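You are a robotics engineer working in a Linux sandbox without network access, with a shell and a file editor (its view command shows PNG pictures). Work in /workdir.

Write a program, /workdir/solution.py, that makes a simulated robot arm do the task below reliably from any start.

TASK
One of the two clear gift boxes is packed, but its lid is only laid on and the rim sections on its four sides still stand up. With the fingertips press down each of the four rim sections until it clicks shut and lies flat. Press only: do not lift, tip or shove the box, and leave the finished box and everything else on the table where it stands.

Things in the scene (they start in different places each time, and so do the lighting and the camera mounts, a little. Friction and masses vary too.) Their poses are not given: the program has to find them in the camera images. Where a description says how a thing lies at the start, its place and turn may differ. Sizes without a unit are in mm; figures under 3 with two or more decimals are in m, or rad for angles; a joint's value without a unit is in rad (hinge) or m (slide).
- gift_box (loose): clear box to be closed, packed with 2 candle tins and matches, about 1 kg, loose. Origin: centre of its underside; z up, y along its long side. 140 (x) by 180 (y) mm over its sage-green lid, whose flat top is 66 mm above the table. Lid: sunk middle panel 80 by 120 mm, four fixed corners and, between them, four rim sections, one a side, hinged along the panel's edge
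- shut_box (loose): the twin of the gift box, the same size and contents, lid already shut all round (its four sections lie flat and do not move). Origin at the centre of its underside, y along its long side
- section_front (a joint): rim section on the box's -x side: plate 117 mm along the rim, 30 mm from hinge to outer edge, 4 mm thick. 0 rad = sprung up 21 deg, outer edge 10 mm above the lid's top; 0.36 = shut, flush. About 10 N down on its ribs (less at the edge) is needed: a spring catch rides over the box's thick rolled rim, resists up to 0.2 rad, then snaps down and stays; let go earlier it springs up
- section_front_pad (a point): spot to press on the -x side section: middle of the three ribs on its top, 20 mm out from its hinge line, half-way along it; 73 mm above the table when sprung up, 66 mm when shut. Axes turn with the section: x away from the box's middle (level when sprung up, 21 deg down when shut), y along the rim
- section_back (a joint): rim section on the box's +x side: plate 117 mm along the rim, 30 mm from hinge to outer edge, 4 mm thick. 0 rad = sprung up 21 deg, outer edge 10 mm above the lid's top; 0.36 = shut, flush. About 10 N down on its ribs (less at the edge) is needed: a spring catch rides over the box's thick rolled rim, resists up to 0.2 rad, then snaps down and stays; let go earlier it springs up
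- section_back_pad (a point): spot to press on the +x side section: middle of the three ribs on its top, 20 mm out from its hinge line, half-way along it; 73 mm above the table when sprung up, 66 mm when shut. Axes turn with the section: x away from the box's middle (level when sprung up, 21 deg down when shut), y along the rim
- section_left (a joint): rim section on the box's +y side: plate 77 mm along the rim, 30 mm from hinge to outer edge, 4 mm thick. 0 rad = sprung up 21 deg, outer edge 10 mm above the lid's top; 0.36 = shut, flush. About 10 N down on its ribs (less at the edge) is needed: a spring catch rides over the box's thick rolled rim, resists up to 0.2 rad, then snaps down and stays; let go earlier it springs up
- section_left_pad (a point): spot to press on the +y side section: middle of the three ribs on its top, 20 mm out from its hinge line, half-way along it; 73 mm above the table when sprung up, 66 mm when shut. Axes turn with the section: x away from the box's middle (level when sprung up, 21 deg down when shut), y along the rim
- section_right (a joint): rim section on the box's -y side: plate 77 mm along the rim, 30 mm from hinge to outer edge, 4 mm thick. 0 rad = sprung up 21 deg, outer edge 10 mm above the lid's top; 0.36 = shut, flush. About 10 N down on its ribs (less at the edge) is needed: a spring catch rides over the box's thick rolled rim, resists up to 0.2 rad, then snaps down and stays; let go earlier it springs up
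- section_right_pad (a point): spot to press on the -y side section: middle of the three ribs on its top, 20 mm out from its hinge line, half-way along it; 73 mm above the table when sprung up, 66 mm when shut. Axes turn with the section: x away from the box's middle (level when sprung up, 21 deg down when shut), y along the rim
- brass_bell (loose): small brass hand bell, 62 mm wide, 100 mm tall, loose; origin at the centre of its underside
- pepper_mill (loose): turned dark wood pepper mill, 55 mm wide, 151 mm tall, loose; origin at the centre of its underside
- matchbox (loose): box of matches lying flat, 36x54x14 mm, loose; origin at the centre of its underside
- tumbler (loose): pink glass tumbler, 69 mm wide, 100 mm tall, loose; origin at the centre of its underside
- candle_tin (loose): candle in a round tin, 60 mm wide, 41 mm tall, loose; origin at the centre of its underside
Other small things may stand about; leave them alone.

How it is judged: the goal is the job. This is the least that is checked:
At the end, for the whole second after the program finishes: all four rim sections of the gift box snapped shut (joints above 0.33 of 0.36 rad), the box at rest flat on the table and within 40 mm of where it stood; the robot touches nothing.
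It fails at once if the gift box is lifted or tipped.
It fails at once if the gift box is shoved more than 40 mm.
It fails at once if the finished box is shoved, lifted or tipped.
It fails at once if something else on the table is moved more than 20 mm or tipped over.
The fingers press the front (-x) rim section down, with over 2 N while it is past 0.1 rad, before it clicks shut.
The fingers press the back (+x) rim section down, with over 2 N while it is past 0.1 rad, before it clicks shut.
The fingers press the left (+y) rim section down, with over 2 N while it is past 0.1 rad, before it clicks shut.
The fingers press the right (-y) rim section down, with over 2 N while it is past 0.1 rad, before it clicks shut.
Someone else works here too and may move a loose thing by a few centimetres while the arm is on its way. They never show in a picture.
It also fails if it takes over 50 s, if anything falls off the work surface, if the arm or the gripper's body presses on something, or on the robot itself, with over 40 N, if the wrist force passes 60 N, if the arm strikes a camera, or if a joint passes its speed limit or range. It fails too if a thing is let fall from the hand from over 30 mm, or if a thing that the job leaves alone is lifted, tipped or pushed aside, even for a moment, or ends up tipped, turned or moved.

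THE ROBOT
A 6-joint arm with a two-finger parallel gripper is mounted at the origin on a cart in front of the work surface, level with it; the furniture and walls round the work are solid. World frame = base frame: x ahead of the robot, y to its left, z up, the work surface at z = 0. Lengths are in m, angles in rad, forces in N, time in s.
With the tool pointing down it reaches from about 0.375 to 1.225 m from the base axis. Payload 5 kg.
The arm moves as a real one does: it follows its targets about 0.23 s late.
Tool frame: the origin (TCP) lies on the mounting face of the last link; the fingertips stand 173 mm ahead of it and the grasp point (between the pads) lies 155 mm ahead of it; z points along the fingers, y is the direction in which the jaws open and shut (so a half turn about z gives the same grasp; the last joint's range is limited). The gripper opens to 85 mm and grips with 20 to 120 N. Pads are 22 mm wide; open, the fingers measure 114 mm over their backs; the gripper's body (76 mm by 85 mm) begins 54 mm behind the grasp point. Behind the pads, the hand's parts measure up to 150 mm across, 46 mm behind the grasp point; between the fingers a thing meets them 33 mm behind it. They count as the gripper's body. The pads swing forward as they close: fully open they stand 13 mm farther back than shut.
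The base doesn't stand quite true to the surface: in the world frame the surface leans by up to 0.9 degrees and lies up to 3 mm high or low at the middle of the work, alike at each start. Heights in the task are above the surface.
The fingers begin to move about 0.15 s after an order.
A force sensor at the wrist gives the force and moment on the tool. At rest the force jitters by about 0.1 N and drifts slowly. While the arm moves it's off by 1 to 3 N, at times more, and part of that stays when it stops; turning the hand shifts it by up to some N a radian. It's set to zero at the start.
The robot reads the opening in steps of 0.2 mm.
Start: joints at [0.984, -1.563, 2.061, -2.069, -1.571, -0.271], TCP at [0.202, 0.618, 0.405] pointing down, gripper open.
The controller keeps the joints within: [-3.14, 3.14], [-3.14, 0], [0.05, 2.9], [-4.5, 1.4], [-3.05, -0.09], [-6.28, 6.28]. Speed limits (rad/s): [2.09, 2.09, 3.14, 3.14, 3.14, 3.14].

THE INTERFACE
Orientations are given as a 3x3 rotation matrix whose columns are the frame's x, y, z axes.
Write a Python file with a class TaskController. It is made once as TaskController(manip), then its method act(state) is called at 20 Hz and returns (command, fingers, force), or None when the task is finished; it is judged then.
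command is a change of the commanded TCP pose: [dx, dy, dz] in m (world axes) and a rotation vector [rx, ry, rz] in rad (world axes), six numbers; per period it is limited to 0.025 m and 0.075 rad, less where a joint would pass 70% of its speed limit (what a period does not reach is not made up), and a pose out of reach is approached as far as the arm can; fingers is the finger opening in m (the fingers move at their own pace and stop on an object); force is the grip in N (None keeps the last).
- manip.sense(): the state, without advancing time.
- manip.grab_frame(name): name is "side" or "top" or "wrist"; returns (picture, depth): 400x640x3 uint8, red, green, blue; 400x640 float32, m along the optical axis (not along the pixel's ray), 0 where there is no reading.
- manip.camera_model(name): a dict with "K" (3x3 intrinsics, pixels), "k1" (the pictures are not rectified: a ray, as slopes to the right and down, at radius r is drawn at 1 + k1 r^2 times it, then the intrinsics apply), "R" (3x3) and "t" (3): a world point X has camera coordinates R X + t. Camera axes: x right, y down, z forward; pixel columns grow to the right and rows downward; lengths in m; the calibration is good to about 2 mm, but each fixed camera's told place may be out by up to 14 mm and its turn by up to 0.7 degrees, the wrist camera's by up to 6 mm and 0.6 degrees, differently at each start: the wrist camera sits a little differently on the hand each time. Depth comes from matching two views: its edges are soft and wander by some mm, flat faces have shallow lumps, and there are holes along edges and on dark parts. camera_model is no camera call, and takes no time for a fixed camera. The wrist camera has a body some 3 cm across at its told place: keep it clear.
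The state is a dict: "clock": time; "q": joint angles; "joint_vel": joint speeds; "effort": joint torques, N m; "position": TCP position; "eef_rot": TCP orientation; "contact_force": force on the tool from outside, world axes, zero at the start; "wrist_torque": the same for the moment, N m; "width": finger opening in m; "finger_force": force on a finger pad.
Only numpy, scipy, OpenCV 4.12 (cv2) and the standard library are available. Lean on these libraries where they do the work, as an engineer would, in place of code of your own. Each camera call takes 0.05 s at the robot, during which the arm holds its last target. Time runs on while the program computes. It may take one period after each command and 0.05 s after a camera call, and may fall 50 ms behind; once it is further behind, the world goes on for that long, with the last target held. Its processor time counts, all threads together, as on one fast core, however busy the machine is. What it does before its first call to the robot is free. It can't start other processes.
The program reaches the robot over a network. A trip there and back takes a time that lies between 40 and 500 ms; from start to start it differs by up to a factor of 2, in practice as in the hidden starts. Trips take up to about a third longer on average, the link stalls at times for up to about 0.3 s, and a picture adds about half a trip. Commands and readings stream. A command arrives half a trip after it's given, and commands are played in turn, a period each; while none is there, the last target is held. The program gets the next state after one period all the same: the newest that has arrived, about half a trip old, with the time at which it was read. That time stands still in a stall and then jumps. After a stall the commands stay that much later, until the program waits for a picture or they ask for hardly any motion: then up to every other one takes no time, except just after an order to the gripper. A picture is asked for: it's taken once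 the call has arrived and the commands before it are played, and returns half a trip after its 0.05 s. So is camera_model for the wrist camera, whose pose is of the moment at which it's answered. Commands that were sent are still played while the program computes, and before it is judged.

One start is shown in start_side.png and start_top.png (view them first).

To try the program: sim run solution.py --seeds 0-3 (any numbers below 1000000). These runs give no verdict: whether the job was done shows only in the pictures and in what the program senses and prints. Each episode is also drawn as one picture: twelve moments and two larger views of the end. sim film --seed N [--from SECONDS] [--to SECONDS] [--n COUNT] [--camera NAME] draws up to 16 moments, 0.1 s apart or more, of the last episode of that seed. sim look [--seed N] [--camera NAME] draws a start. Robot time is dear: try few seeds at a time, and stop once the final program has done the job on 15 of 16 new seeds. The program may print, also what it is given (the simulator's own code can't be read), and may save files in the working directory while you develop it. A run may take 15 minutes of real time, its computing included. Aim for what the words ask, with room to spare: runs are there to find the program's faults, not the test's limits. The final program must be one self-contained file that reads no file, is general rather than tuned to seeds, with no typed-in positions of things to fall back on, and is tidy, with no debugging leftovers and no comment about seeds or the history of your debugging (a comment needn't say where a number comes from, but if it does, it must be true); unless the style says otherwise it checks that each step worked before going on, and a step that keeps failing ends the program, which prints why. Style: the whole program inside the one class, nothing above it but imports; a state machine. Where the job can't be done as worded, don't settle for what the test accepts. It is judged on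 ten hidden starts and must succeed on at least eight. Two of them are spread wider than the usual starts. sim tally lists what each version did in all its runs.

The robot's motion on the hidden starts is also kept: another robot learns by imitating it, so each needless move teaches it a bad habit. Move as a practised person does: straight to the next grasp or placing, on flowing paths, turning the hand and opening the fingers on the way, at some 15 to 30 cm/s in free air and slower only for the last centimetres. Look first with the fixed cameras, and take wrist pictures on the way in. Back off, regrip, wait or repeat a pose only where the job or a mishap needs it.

View /workdir/start_side.png

View /workdir/start_top.png

```bash
cd /workdir; ls -la; sim --help; sim run --help; sim look --help; sim film --help; nproc; python3 -V
```

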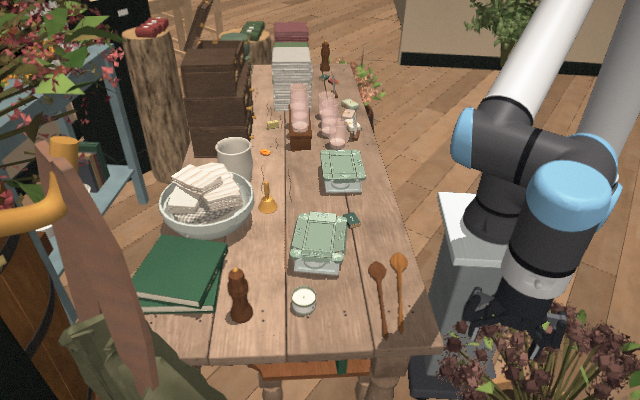

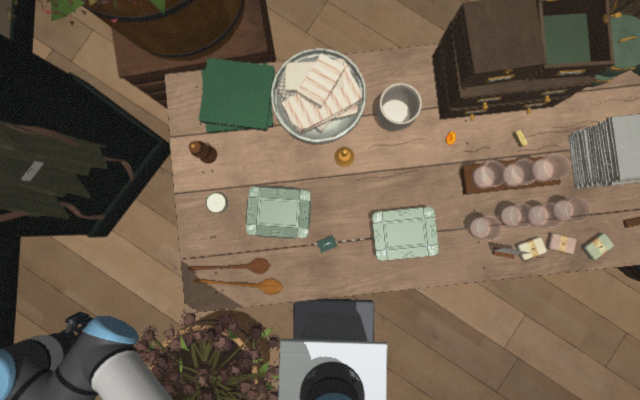

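```text
total 856
drwxr-xr-x  3 agent agent   4096 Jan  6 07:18 .
drwxr-xr-x 23 root  root    4096 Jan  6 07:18 ..
drwxr-xr-x  2 agent agent   4096 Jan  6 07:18 pics
-rw-r--r--  1 agent agent 444524 Jan  1  1970 start_side.png
-rw-r--r--  1 agent agent 414871 Jan  1  1970 start_top.png
usage: sim [-h] {run,look,film,tally} ...

positional arguments:
  {run,look,film,tally}

options:
  -h, --help            show this help message and exit
usage: sim run [-h] [--seeds SEEDS] [--film] program

positional arguments:
  program

options:
  -h, --help     show this help message and exit
  --seeds SEEDS
  --film
usage: sim look [-h] [--seed SEED] [--camera CAMERA]

options:
  -h, --help       show this help message and exit
  --seed SEED
  --camera CAMERA
usage: sim film [-h] [--seed SEED] [--from START] [--to STOP] [--n N]
                [--camera CAMERA]

options:
  -h, --help       show this help message and exit
  --seed SEED
  --from START
  --to STOP
  --n N
  --camera CAMERA
4
Python 3.13.15
```

```bash
cd /workdir; mkdir -p d; cat > cap.py <<'E'
import numpy as np, pickle, time, os
class TaskController:
    def __init__(s, m):
        s.m=m
    def act(s, st):
        print(st)
        D={'st':st}
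        for n in ('top','side','wrist'):
            D[n]=s.m.grab_frame(n)+(s.m.camera_model(n),)
            print(n, D[n][2], s.m.sense()['clock'])
        k=len([f for f in os.listdir('/workdir/d') if f.startswith('cap')])
        pickle.dump(D,open('/workdir/d/cap%d.pkl'%k,'wb'))
        return None
E
sim run cap.py --seeds 0-3; ls d pics; python3 -c "import matplotlib; print('mpl')"
```

```text
seed 0: ran (1.68 s)
  peaks (forces smoothed over 0.04 s; joint_speed as a share of its limit): {'wrist_N': 0.03, 'joint_speed': 0.0}
  printed:
    {'clock': 0.0, 'q': array([ 0.98398129, -1.56331016,  2.06123584, -2.06879295, -1.57079984,
           -0.2710488 ]), 'joint_vel': array([ 0.00112296, -0.00079367, -0.0030006 , -0.00086235, -0.0028318 ,
            0.00014764]), 'effort': array([ 2.77168473e-01, -4.24487073e+01, -4.13700152e+01, -4.12412918e+00,
            3.42561229e-03,  6.50138552e-03]), 'position': array([0.20187858, 0.61784065, 0.40472938]), 'eef_rot': array([[ 3.10544915e-01,  9.50558706e-01,  4.22061209e-05],
           [ 9.50558705e-01, -3.10544917e-01,  5.71301879e-05],
           [ 6.74124938e-05,  2.23779063e-05, -9.99999997e-01]]), 'contact_force': array([0., 0., 0.]), 'wrist_torque': array([-5.22962806e-05, -7.35825376e-04,  4.45108422e-04]), 'finger_force': 0.0, 'width': 0.085324}
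    top {'K': array([[467.33757053,   0.        , 327.70929715],
           [  0.        , 467.33757053, 200.19163561],
           [  0.        ,   0.        ,   1.        ]]), 'k1': 0.007758315642269794, 'R': array([[-2.99786187e-03, -9.99994848e-01, -1.14759824e-03],
           [-9.98339183e-01,  3.05891824e-03, -5.75284218e-02],
           [ 5.75316358e-02,  9.73230022e-04, -9.98343209e-01]]), 't': array([0.02949307, 0.56361667, 1.36008217])} 0.1
    side {'K': array([[436.518064  ,   0.        , 319.52623689],
           [  0.        , 436.518064  , 194.47105512],
           [  0.        ,   0.        ,   1.        ]]), 'k1': -0.06059072448849937, 'R': array([[-0.99721341, -0.07389655, -0.01023266],
           [-0.03619576,  0.59919959, -0.79978104],
           [ 0.06523246, -0.797182  , -0.60020461]]), 't': array([0.53516965, 0.07267761, 1.33356025])} 0.2083
    wrist {'K': array([[401.96741215,   0.        , 324.75193142],
           [  0.        , 401.96741215, 194.59611608],
           [  0.        ,   0.        ,   1.        ]]), 'k1': -0.06581695318298346, 'R': array([[ 9.50428632e-01, -3.10942775e-01,  8.29369290e-05],
           [-2.98600064e-01, -9.12627396e-01,  2.79193908e-01],
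           [-8.67376379e-02, -2.65378649e-01, -9.60234739e-01]]), 't': array([0.00345942, 0.58728954, 0.560513  ])} 0.3667
seed 1: ran (1.85 s)
  peaks (forces smoothed over 0.04 s; joint_speed as a share of its limit): {'wrist_N': 0.03, 'joint_speed': 0.0}
  printed:
    {'clock': 0.0, 'q': array([ 0.98400398, -1.56328937,  2.0612042 , -2.06881553, -1.57079343,
           -0.27098879]), 'joint_vel': array([-0.00075465,  0.00052991, -0.00260013,  0.00015468,  0.002393  ,
            0.00251676]), 'effort': array([ 2.80680256e-01, -4.24699430e+01, -4.13620001e+01, -4.12172421e+00,
            2.13208734e-02,  1.51042918e-02]), 'position': array([0.20187479, 0.61786196, 0.40473874]), 'eef_rot': array([[ 3.10580390e-01,  9.50547115e-01,  5.53779726e-05],
           [ 9.50547112e-01, -3.10580394e-01,  8.85174017e-05],
           [ 1.01339273e-04,  2.51476028e-05, -9.99999995e-01]]), 'contact_force': array([0., 0., 0.]), 'wrist_torque': array([0.00852863, 0.00568543, 0.00321368]), 'finger_force': 0.0, 'width': 0.085324}
    top {'K': array([[467.33757053,   0.        , 327.70929715],
           [  0.        , 467.33757053, 200.19163561],
           [  0.        ,   0.        ,   1.        ]]), 'k1': 0.007758315642269794, 'R': array([[-1.90219840e-02, -9.99818167e-01, -1.34024587e-03],
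           [-9.99251523e-01,  1.90563292e-02, -3.36637887e-02],
           [ 3.36832077e-02,  6.98890678e-04, -9.99432315e-01]]), 't': array([0.02966607, 0.52017785, 1.36260987])} 0.125
    side {'K': array([[436.518064  ,   0.        , 319.52623689],
           [  0.        , 436.518064  , 194.47105512],
           [  0.        ,   0.        ,   1.        ]]), 'k1': -0.06059072448849937, 'R': array([[-0.99850095, -0.05409662, -0.00833143],
           [-0.02631889,  0.60799483, -0.79350463],
           [ 0.04799138, -0.79209585, -0.60850718]]), 't': array([0.53122229, 0.07071553, 1.36026357])} 0.2833
    wrist {'K': array([[401.96741215,   0.        , 324.75193142],
           [  0.        , 401.96741215, 194.59611608],
           [  0.        ,   0.        ,   1.        ]]), 'k1': -0.06581695318298346, 'R': array([[ 9.50428667e-01, -3.10942668e-01,  8.29288601e-05],
           [-2.98599942e-01, -9.12627379e-01,  2.79194094e-01],
           [-8.67376733e-02, -2.65378833e-01, -9.60234685e-01]]), 't': array([0.0034576 , 0.58728726, 0.56052051])} 0.5167
seed 2: ran (1.81 s)
  peaks (forces smoothed over 0.04 s; joint_speed as a share of its limit): {'wrist_N': 0.03, 'joint_speed': 0.0}
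  printed:
    {'clock': 0.0, 'q': array([ 0.98403451, -1.56328859,  2.06121879, -2.06879507, -1.57081811,
           -0.27097059]), 'joint_vel': array([-0.00109324, -0.00116531,  0.00144508,  0.00124733,  0.00107737,
           -0.00184884]), 'effort': array([ 2.77226650e-01, -4.24842179e+01, -4.13706480e+01, -4.12445202e+00,
            4.89505330e-03, -1.16415966e-02]), 'position': array([0.20185395, 0.61785996, 0.40472673]), 'eef_rot': array([[ 3.10568666e-01,  9.50550946e-01,  5.60891550e-05],
           [ 9.50550946e-01, -3.10568669e-01,  4.50121266e-05],
           [ 6.02058537e-05,  3.93362432e-05, -9.99999997e-01]]), 'contact_force': array([0., 0., 0.]), 'wrist_torque': array([-0.00013092,  0.00123902,  0.00093434]), 'finger_force': 0.0, 'width': 0.085324}
    top {'K': array([[467.33757053,   0.        , 327.70929715],
           [  0.        , 467.33757053, 200.19163561],
           [  0.        ,   0.        ,   1.        ]]), 'k1': 0.007758315642269794, 'R': array([[-0.03064654, -0.99949249, -0.00869193],
           [-0.99777364,  0.03110686, -0.05899265],
           [ 0.05923309,  0.00686465, -0.99822058]]), 't': array([0.03401453, 0.549889  , 1.38687193])} 0.1167
    side {'K': array([[436.518064  ,   0.        , 319.52623689],
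           [  0.        , 436.518064  , 194.47105512],
           [  0.        ,   0.        ,   1.        ]]), 'k1': -0.06059072448849937, 'R': array([[-0.99709477, -0.07006157, -0.0298899 ],
           [-0.01958684,  0.61504066, -0.78825208],
           [ 0.07360968, -0.78537658, -0.61462611]]), 't': array([0.57386538, 0.05290053, 1.34383226])} 0.2583
    wrist {'K': array([[401.96741215,   0.        , 324.75193142],
           [  0.        , 401.96741215, 194.59611608],
           [  0.        ,   0.        ,   1.        ]]), 'k1': -0.06581695318298346, 'R': array([[ 9.50428658e-01, -3.10942695e-01,  8.28546172e-05],
           [-2.98599974e-01, -9.12627452e-01,  2.79193820e-01],
           [-8.67376635e-02, -2.65378548e-01, -9.60234765e-01]]), 't': array([0.00345256, 0.58727624, 0.56052842])} 0.475
seed 3: ran (1.77 s)
  peaks (forces smoothed over 0.04 s; joint_speed as a share of its limit): {'wrist_N': 0.03, 'joint_speed': 0.0}
  printed:
    {'clock': 0.0, 'q': array([ 0.98401251, -1.56329267,  2.06119613, -2.06879765, -1.5707629 ,
           -0.27100075]), 'joint_vel': array([-1.54039246e-03,  1.40789523e-03,  1.55951039e-05,  1.78781121e-03,
           -1.10422287e-03, -1.21122084e-03]), 'effort': array([ 2.63672599e-01, -4.25082011e+01, -4.13742964e+01, -4.10628366e+00,
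            1.25369477e-02, -2.29867599e-03]), 'position': array([0.20186673, 0.61786592, 0.40474368]), 'eef_rot': array([[ 3.10560916e-01,  9.50553479e-01,  2.63434547e-05],
           [ 9.50553474e-01, -3.10560917e-01,  9.99992586e-05],
           [ 1.03235891e-04, -6.01499893e-06, -9.99999995e-01]]), 'contact_force': array([0., 0., 0.]), 'wrist_torque': array([-0.00671412,  0.00105162,  0.00511834]), 'finger_force': 0.0, 'width': 0.085324}
    top {'K': array([[467.33757053,   0.        , 327.70929715],
           [  0.        , 467.33757053, 200.19163561],
           [  0.        ,   0.        ,   1.        ]]), 'k1': 0.007758315642269794, 'R': array([[-1.22100336e-02, -9.99925331e-01, -4.98230352e-04],
           [-9.99070220e-01,  1.22201925e-02, -4.13444395e-02],
           [ 4.13474408e-02, -7.04988833e-06, -9.99144829e-01]]), 't': array([0.01404292, 0.53968497, 1.38930586])} 0.1167
    side {'K': array([[436.518064  ,   0.        , 319.52623689],
           [  0.        , 436.518064  , 194.47105512],
           [  0.        ,   0.        ,   1.        ]]), 'k1': -0.06059072448849937, 'R': array([[-0.99396867, -0.10861839,  0.01511039],
           [-0.0782399 ,  0.60583274, -0.79173556],
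           [ 0.07684267, -0.78814258, -0.61067706]]), 't': array([0.54820928, 0.08930074, 1.34336009])} 0.25
    wrist {'K': array([[401.96741215,   0.        , 324.75193142],
           [  0.        , 401.96741215, 194.59611608],
           [  0.        ,   0.        ,   1.        ]]), 'k1': -0.06581695318298346, 'R': array([[ 9.50428640e-01, -3.10942748e-01,  8.27295911e-05],
           [-2.98599972e-01, -9.12627388e-01,  2.79194031e-01],
           [-8.67378580e-02, -2.65378706e-01, -9.60234704e-01]]), 't': array([0.00345739, 0.58728469, 0.56051649])} 0.45
4 run
d:
cap0.pkl
cap1.pkl
cap2.pkl
cap3.pkl

pics:
Traceback (most recent call last):
  File "<string>", line 1, in <module>
    import matplotlib; print('mpl')
    ^^^^^^^^^^^^^^^^^
ModuleNotFoundError: No module named 'matplotlib'
```

```bash
cd /workdir; cat > lib.py <<'E'
import numpy as np, cv2, pickle
def cloud(dep,cam):
    K=cam['K'];v,u=np.mgrid[:400,:640]
    x=(u-K[0,2])/K[0,0];y=(v-K[1,2])/K[1,1]
    a,b=x.copy(),y.copy()
    for _ in range(6):
        s=1+cam['k1']*(a*a+b*b);a=x/s;b=y/s
    P=np.dstack([a*dep,b*dep,dep])
    return (P-cam['t'])@cam['R']
def hm(z,lo,hi,valid):
    c=cv2.applyColorMap(np.uint8(np.clip((z-lo)/(hi-lo),0,1)*255),cv2.COLORMAP_TURBO);c[~valid]=0;return c
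E
cat > v1.py <<'E'
from lib import *
rows=[];full=[]
for k in range(4):
    D=pickle.load(open(f'd/cap{k}.pkl','rb'))
    im,dep,cam=D['top'];P=cloud(dep,cam)
    full.append(np.hstack([im[...,::-1],hm(P[...,2],-.02,.4,dep>0),D['side'][0][...,::-1]]))
    s=np.s_[140:310,200:500]
    rows.append(cv2.resize(np.hstack([im[s][...,::-1],hm(P[...,2],0.04,.09,dep>0)[s]]),None,fx=2.5,fy=2.5,interpolation=cv2.INTER_NEAREST))
cv2.imwrite('a.png',np.vstack(full));cv2.imwrite('b.png',np.vstack(rows))
st=D['st'];c=D['wrist'][2]
print(st['eef_rot'].T@(-c['R'].T@c['t']-st['position']), st['eef_rot'].T@c['R'].T)
E
python3 v1.py
```

View /workdir/a.png

View /workdir/b.png

```text
[ 0.07042055 -0.0032105   0.03048198] [[-3.81140698e-04 -9.60206312e-01 -2.79291413e-01]
 [ 9.99999926e-01 -3.82122330e-04 -5.09303062e-05]
 [-5.78198840e-05 -2.79291412e-01  9.60206386e-01]]
```

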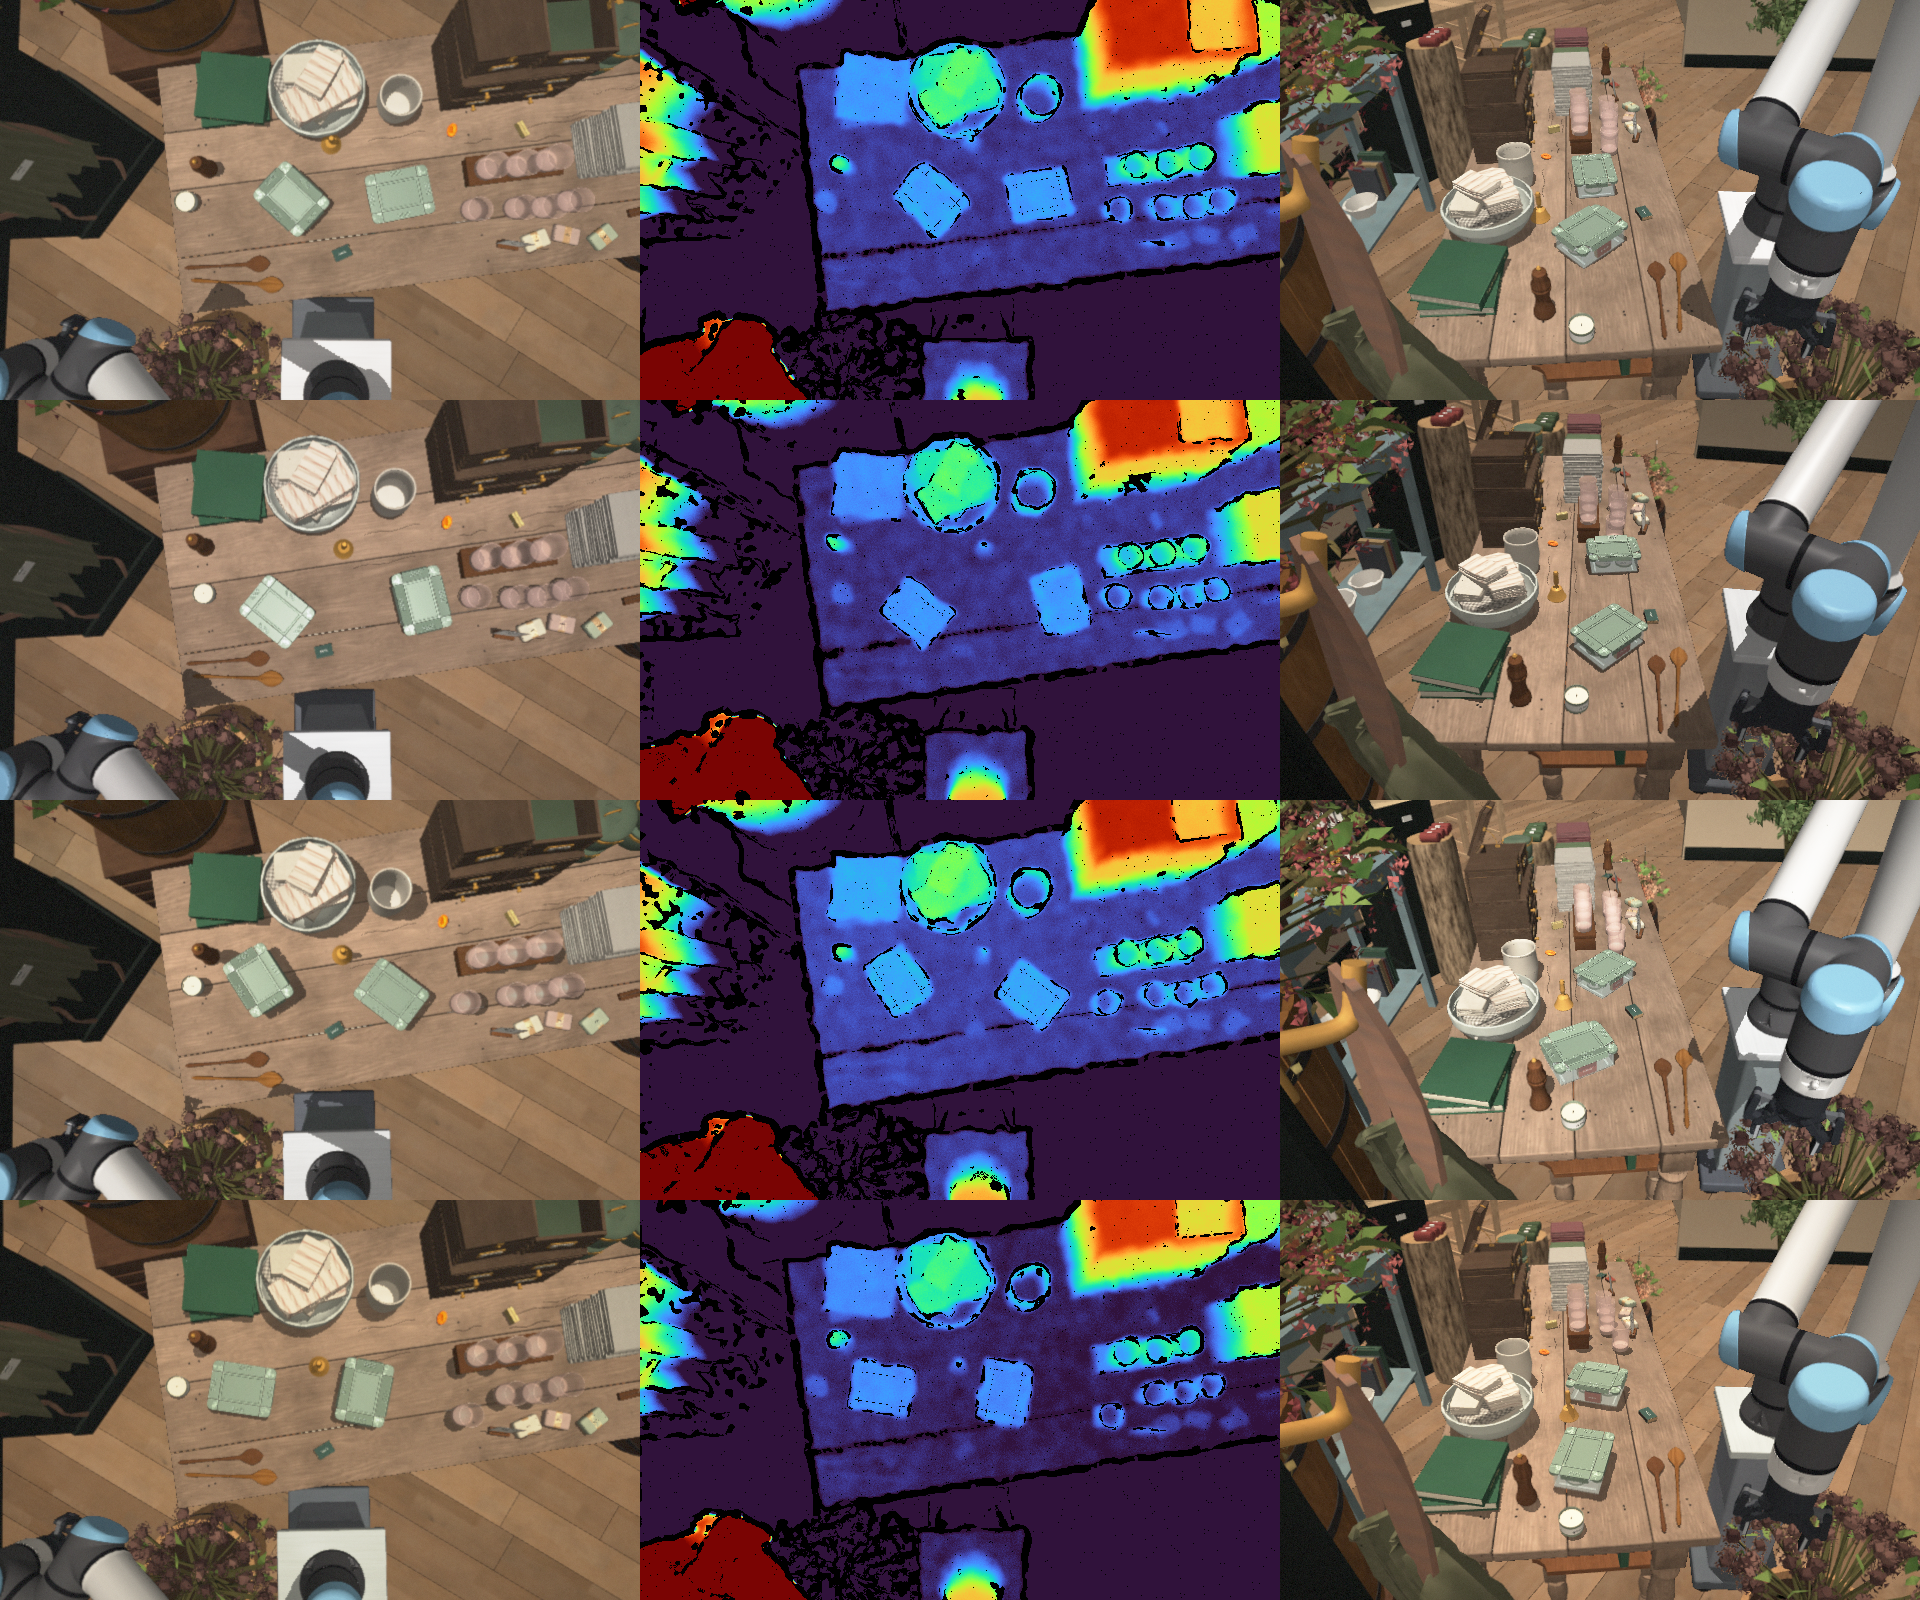

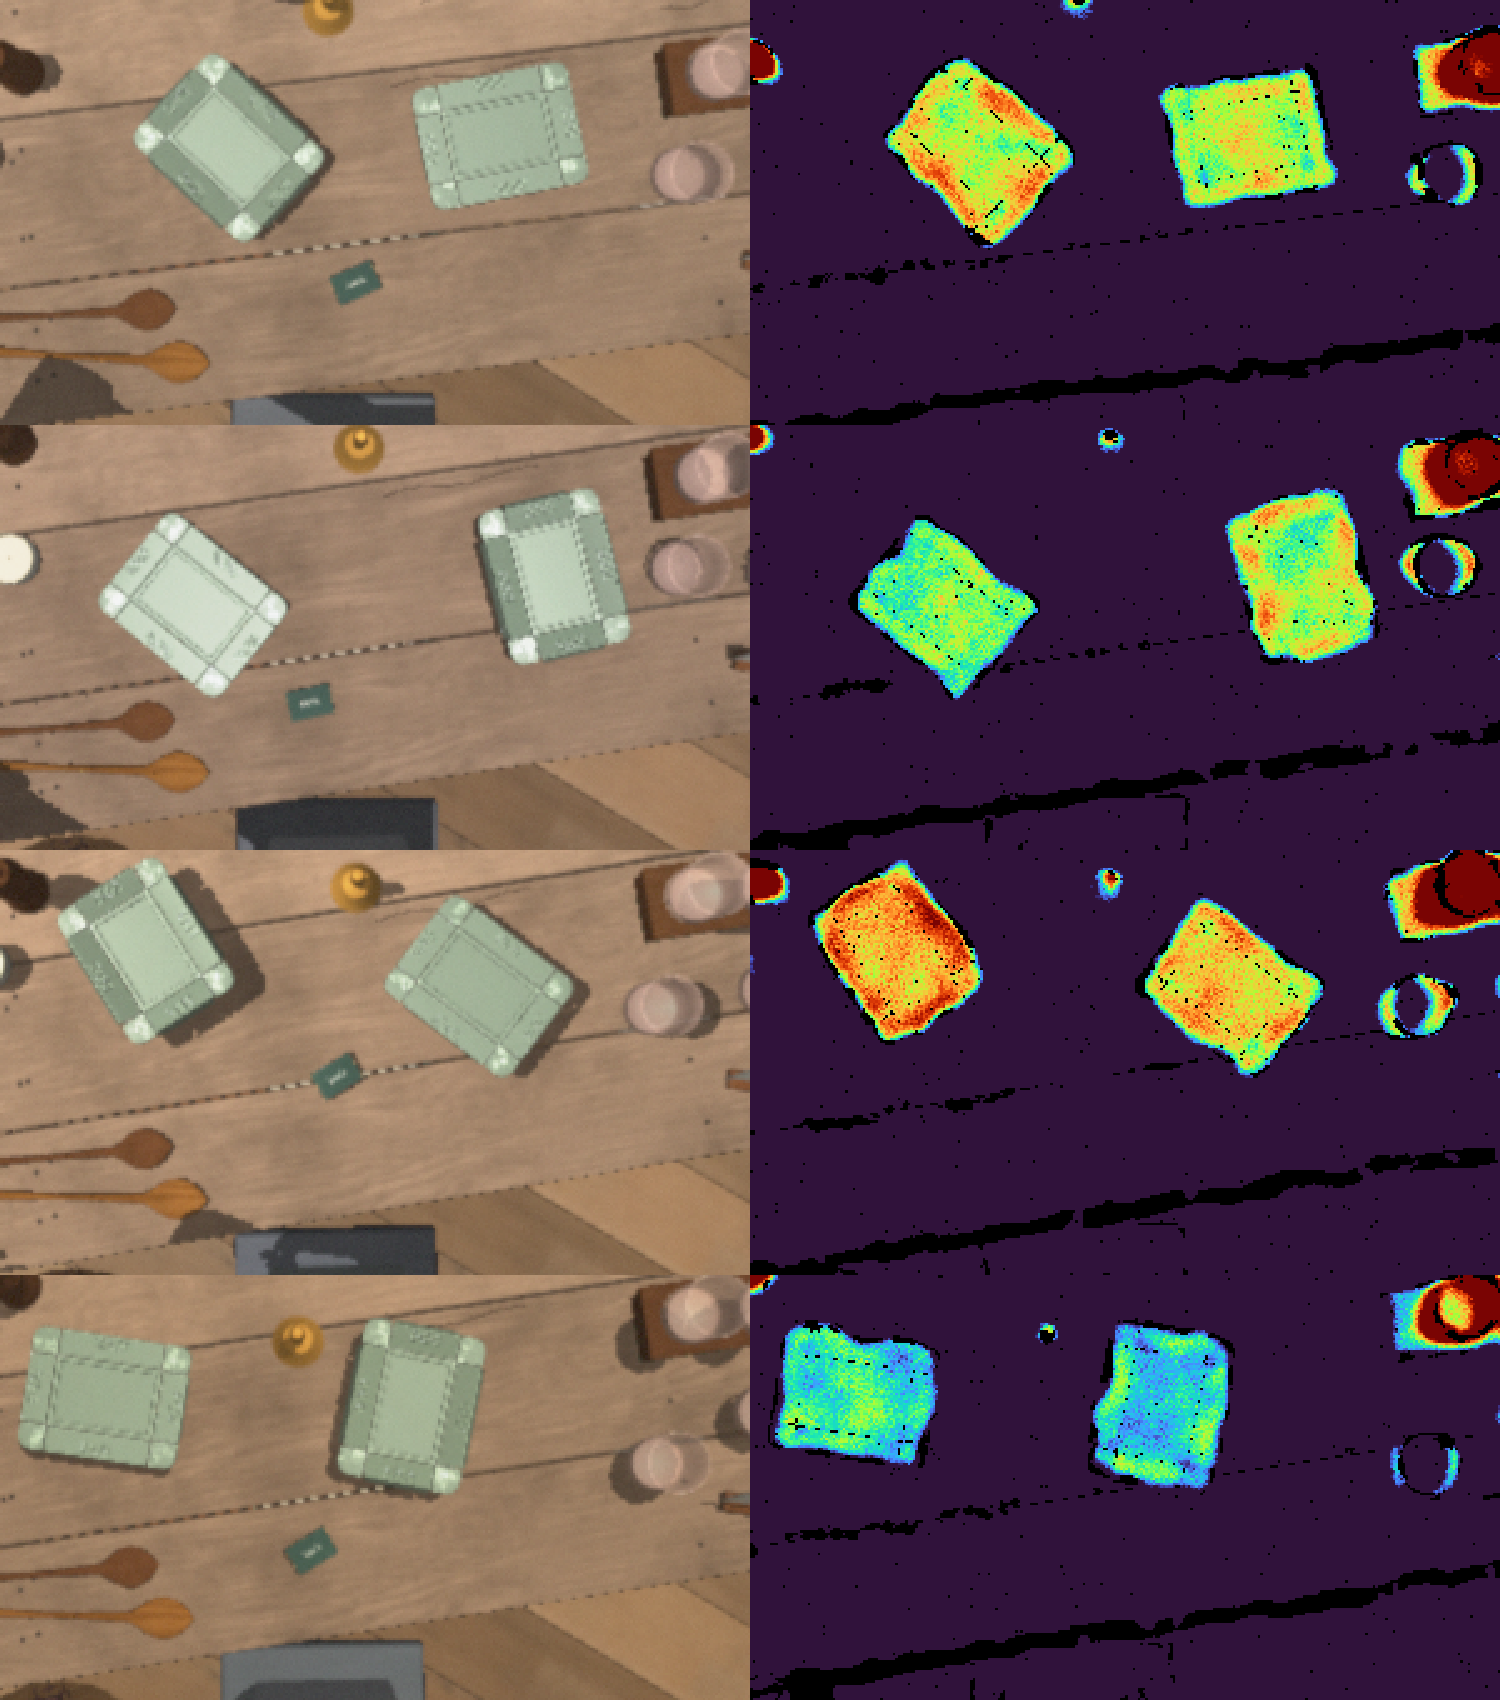

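```bash
cd /workdir; cat >> lib.py <<'E'
def proj(X,cam):
    P=X@cam['R'].T+cam['t'];a=P[...,:2]/P[...,2:]
    a=a*(1+cam['k1']*(a*a).sum(-1,keepdims=True))
    return (a*cam['K'][0,0]+cam['K'][:2,2]).astype(np.float32)
def lids(im,dep,cam):
    P=cloud(dep,cam);f=im.astype(np.float32);s=f.sum(2)+1
    g=(f[...,1]-f[...,0])/s
    z=P[...,2]
    m=(g>0)&(g<.09)&((dep==0)|((z>.02)&(z<.11)))&(s>150)
    m=cv2.morphologyEx(m.astype(np.uint8),cv2.MORPH_CLOSE,np.ones((3,3)))
    m=cv2.morphologyEx(m,cv2.MORPH_OPEN,np.ones((5,5)))
    n,L=cv2.connectedComponents(m);out=[]
    ray=cloud(np.ones_like(dep),cam);C=-cam['R'].T@cam['t'];ray=ray-C
    for i in range(1,n):
        k=L==i
        if (k&(dep>0)).sum()<500:continue
        h=np.median(z[k&(dep>0)]);r=ray[k];Q=C+r*((h-C[2])/r[:,2:])
        (cx,cy),(w,l),a=cv2.minAreaRect(Q[:,:2].astype(np.float32));a=np.radians(a)
        if w>l:w,l,a=l,w,a+np.pi/2
        if abs(w-.14)>.02 or abs(l-.18)>.02: continue
        R=np.array([[np.cos(a),-np.sin(a)],[np.sin(a),np.cos(a)]])
        q=np.abs((Q[:,:2]-[cx,cy])@R);ok=dep[k]>0
        rim=((q[:,0]>.05)&(q[:,0]<.064)&(q[:,1]<.045))|((q[:,1]>.07)&(q[:,1]<.084)&(q[:,0]<.028))
        pan=(q[:,0]<.032)&(q[:,1]<.052)
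        out.append(dict(c=np.array([cx,cy,h]),a=a,w=w,l=l,dz=z[k][rim&ok].mean()-z[k][pan&ok].mean(),sh=np.median(s[k][rim])/np.median(s[k][pan]),g=np.median(g[k])))
    return out
E
cat > v2.py <<'E'
from lib import *
np.set_printoptions(precision=4,suppress=True)
rows=[]
for k in range(4):
    D=pickle.load(open(f'd/cap{k}.pkl','rb'))
    r=[]
    for n in('top','side'):
        for l in lids(*D[n]): print(k,n,{a:np.round(b,4).tolist() for a,b in l.items()})
    im,dep,cam=D['side'];P=cloud(dep,cam);s=np.s_[130:290,240:400]
    rows.append(cv2.resize(np.vstack([im[s][...,::-1],hm(P[...,2],0.04,.09,dep>0)[s]]),None,fx=3,fy=3,interpolation=cv2.INTER_CUBIC))
cv2.imwrite('a.png',np.hstack(rows))
E
python3 v2.py
cat > exp1.py <<'E'
import numpy as np, pickle, sys
sys.path.insert(0,'/workdir')
from scipy.spatial.transform import Rotation as Ro
E
cat lib.py >> exp1.py; cat >> exp1.py <<'E'
class TaskController:
    def __init__(s,m): s.m=m;s.g=None;s.log=[];s.pics=[]
    def act(s,st):
        s.st=st
        if s.g is None:
            s.p=st['position'].copy();s.R=st['eef_rot'].copy();s.g=s.run()
        try: c=next(s.g)
        except StopIteration:
            pickle.dump((s.log,s.pics),open('/workdir/d/exp1.pkl','wb'));return None
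        s.log.append((st,s.p.copy()))
        return c,0.0,40
    def go(s,p,R,T):
        p0=s.p.copy();rv=Ro.from_matrix(R@s.R.T).as_rotvec();n=int(T*20);u0=0
        for i in range(1,n+1):
            u=.5-.5*np.cos(np.pi*i/n);d=u-u0;u0=u;s.p=p0+(p-p0)*u
            yield np.r_[(p-p0)*d,rv*d]
        s.R=R
    def wait(s,n):
        for i in range(n): yield np.zeros(6)
    def pic(s):
        a=s.m.sense()['clock'];f=s.m.grab_frame('wrist');b=s.m.sense();c=s.m.camera_model('wrist');print('pic',a,b['clock'],s.m.sense()['clock'])
        s.pics.append(f+(c,b))
    def run(s):
        top=s.m.grab_frame('top')+(s.m.camera_model('top'),)
        b=min(lids(*top),key=lambda l:l['sh']);print(b)
        a=(b['a']+np.pi/4)%(np.pi/2)-np.pi/4+0
        half=.06 if abs(np.sin(a-b['a']))<.5 else .08
        ex=np.array([np.cos(a),np.sin(a),0]);R=np.c_[ex,[ex[1],-ex[0],0],[0,0,-1]]
        c=np.r_[b['c'][:2],.066+.173]
        yield from s.go(c-.03*ex+[0,0,.15],R,2.8);yield from s.wait(10);s.pic()
        yield from s.go(c-.04*ex+[0,0,.09],R,.6);yield from s.wait(10);s.pic()
        l=[l for l in lids(*s.pics[0][:3])];print(l)
        if l: c[:2]=min(l,key=lambda l:np.linalg.norm(l['c']-b['c']))['c'][:2]
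        yield from s.go(c-(half-.003)*ex+[0,0,.04],R,.6);yield from s.wait(10);s.pic()
        yield from s.go(c-(half-.003)*ex+[0,0,.018],R,.6);yield from s.wait(10)
        f0=s.st['contact_force'][2]
        while s.st['contact_force'][2]-f0<16 and s.p[2]>.173+.055:
            s.p[2]-=.0002;yield np.array([0,0,-.0002,0,0,0])
        yield from s.wait(8)
        yield from s.go(c-.04*ex+[0,0,.09],R,1);yield from s.wait(10);s.pic()
E
sim run exp1.py --seeds 0
```

View /workdir/a.png

```text
0 top {'c': [0.5661, 0.1312, 0.0686], 'a': 2.3999, 'w': 0.1455, 'l': 0.1857, 'dz': 0.0092, 'sh': 0.7870000004768372, 'g': 0.030899999663233757}
0 top {'c': [0.5788, -0.1755, 0.0657], 'a': 0.1931, 'w': 0.1404, 'l': 0.1801, 'dz': -0.0005, 'sh': 0.9921000003814697, 'g': 0.03229999914765358}
1 top {'c': [0.5346, -0.2606, 0.0655], 'a': 1.8008, 'w': 0.1473, 'l': 0.1848, 'dz': 0.0078, 'sh': 0.7551000118255615, 'g': 0.0284000001847744}
1 top {'c': [0.5077, 0.1553, 0.0612], 'a': 2.4488, 'w': 0.1418, 'l': 0.1819, 'dz': -0.0011, 'sh': 0.9810000061988831, 'g': 0.019300000742077827}
2 top {'c': [0.6132, 0.2162, 0.0751], 'a': 2.1061, 'w': 0.1443, 'l': 0.1857, 'dz': 0.008, 'sh': 0.8327000141143799, 'g': 0.02889999933540821}
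2 top {'c': [0.5599, -0.1671, 0.0709], 'a': 2.4599, 'w': 0.1415, 'l': 0.1804, 'dz': 0.0009, 'sh': 0.9980000257492065, 'g': 0.03229999914765358}
3 top {'c': [0.5399, -0.0833, 0.0541], 'a': 1.3504, 'w': 0.1451, 'l': 0.1858, 'dz': 0.0065, 'sh': 0.8377000093460083, 'g': 0.028599999845027924}
3 top {'c': [0.5563, 0.2636, 0.0566], 'a': 2.9734, 'w': 0.1401, 'l': 0.1811, 'dz': -0.0036, 'sh': 0.9937000274658203, 'g': 0.02930000051856041}
seed 0: ran (15.29 s, 0.14 s of it while the program computed)
  peaks (forces smoothed over 0.04 s; joint_speed as a share of its limit): {'wrist_N': 27.91, 'joint_speed': 0.3}
  printed:
    {'c': array([0.56610936, 0.13116261, 0.06864343]), 'a': np.float64(2.3998573491593302), 'w': 0.1455095112323761, 'l': 0.18568536639213562, 'dz': np.float64(0.009177546707595338), 'sh': np.float32(0.78698754), 'g': np.float32(0.030852994)}
    pic 3.4583 3.575 3.6167
    pic 4.7167 4.8333 4.875
    [{'c': array([0.55660176, 0.13415337, 0.07155718]), 'a': np.float64(2.4191306459682336), 'w': 0.14403054118156433, 'l': 0.18193775415420532, 'dz': np.float64(0.008800472996703168), 'sh': np.float32(1.684), 'g': np.float32(0.029288704)}]
    pic 6.0583 6.175 6.2167
    pic 13.8167 13.9333 13.975
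seed 0 drawn, picture: /workdir/pics/film_5_0.png
1 run
```

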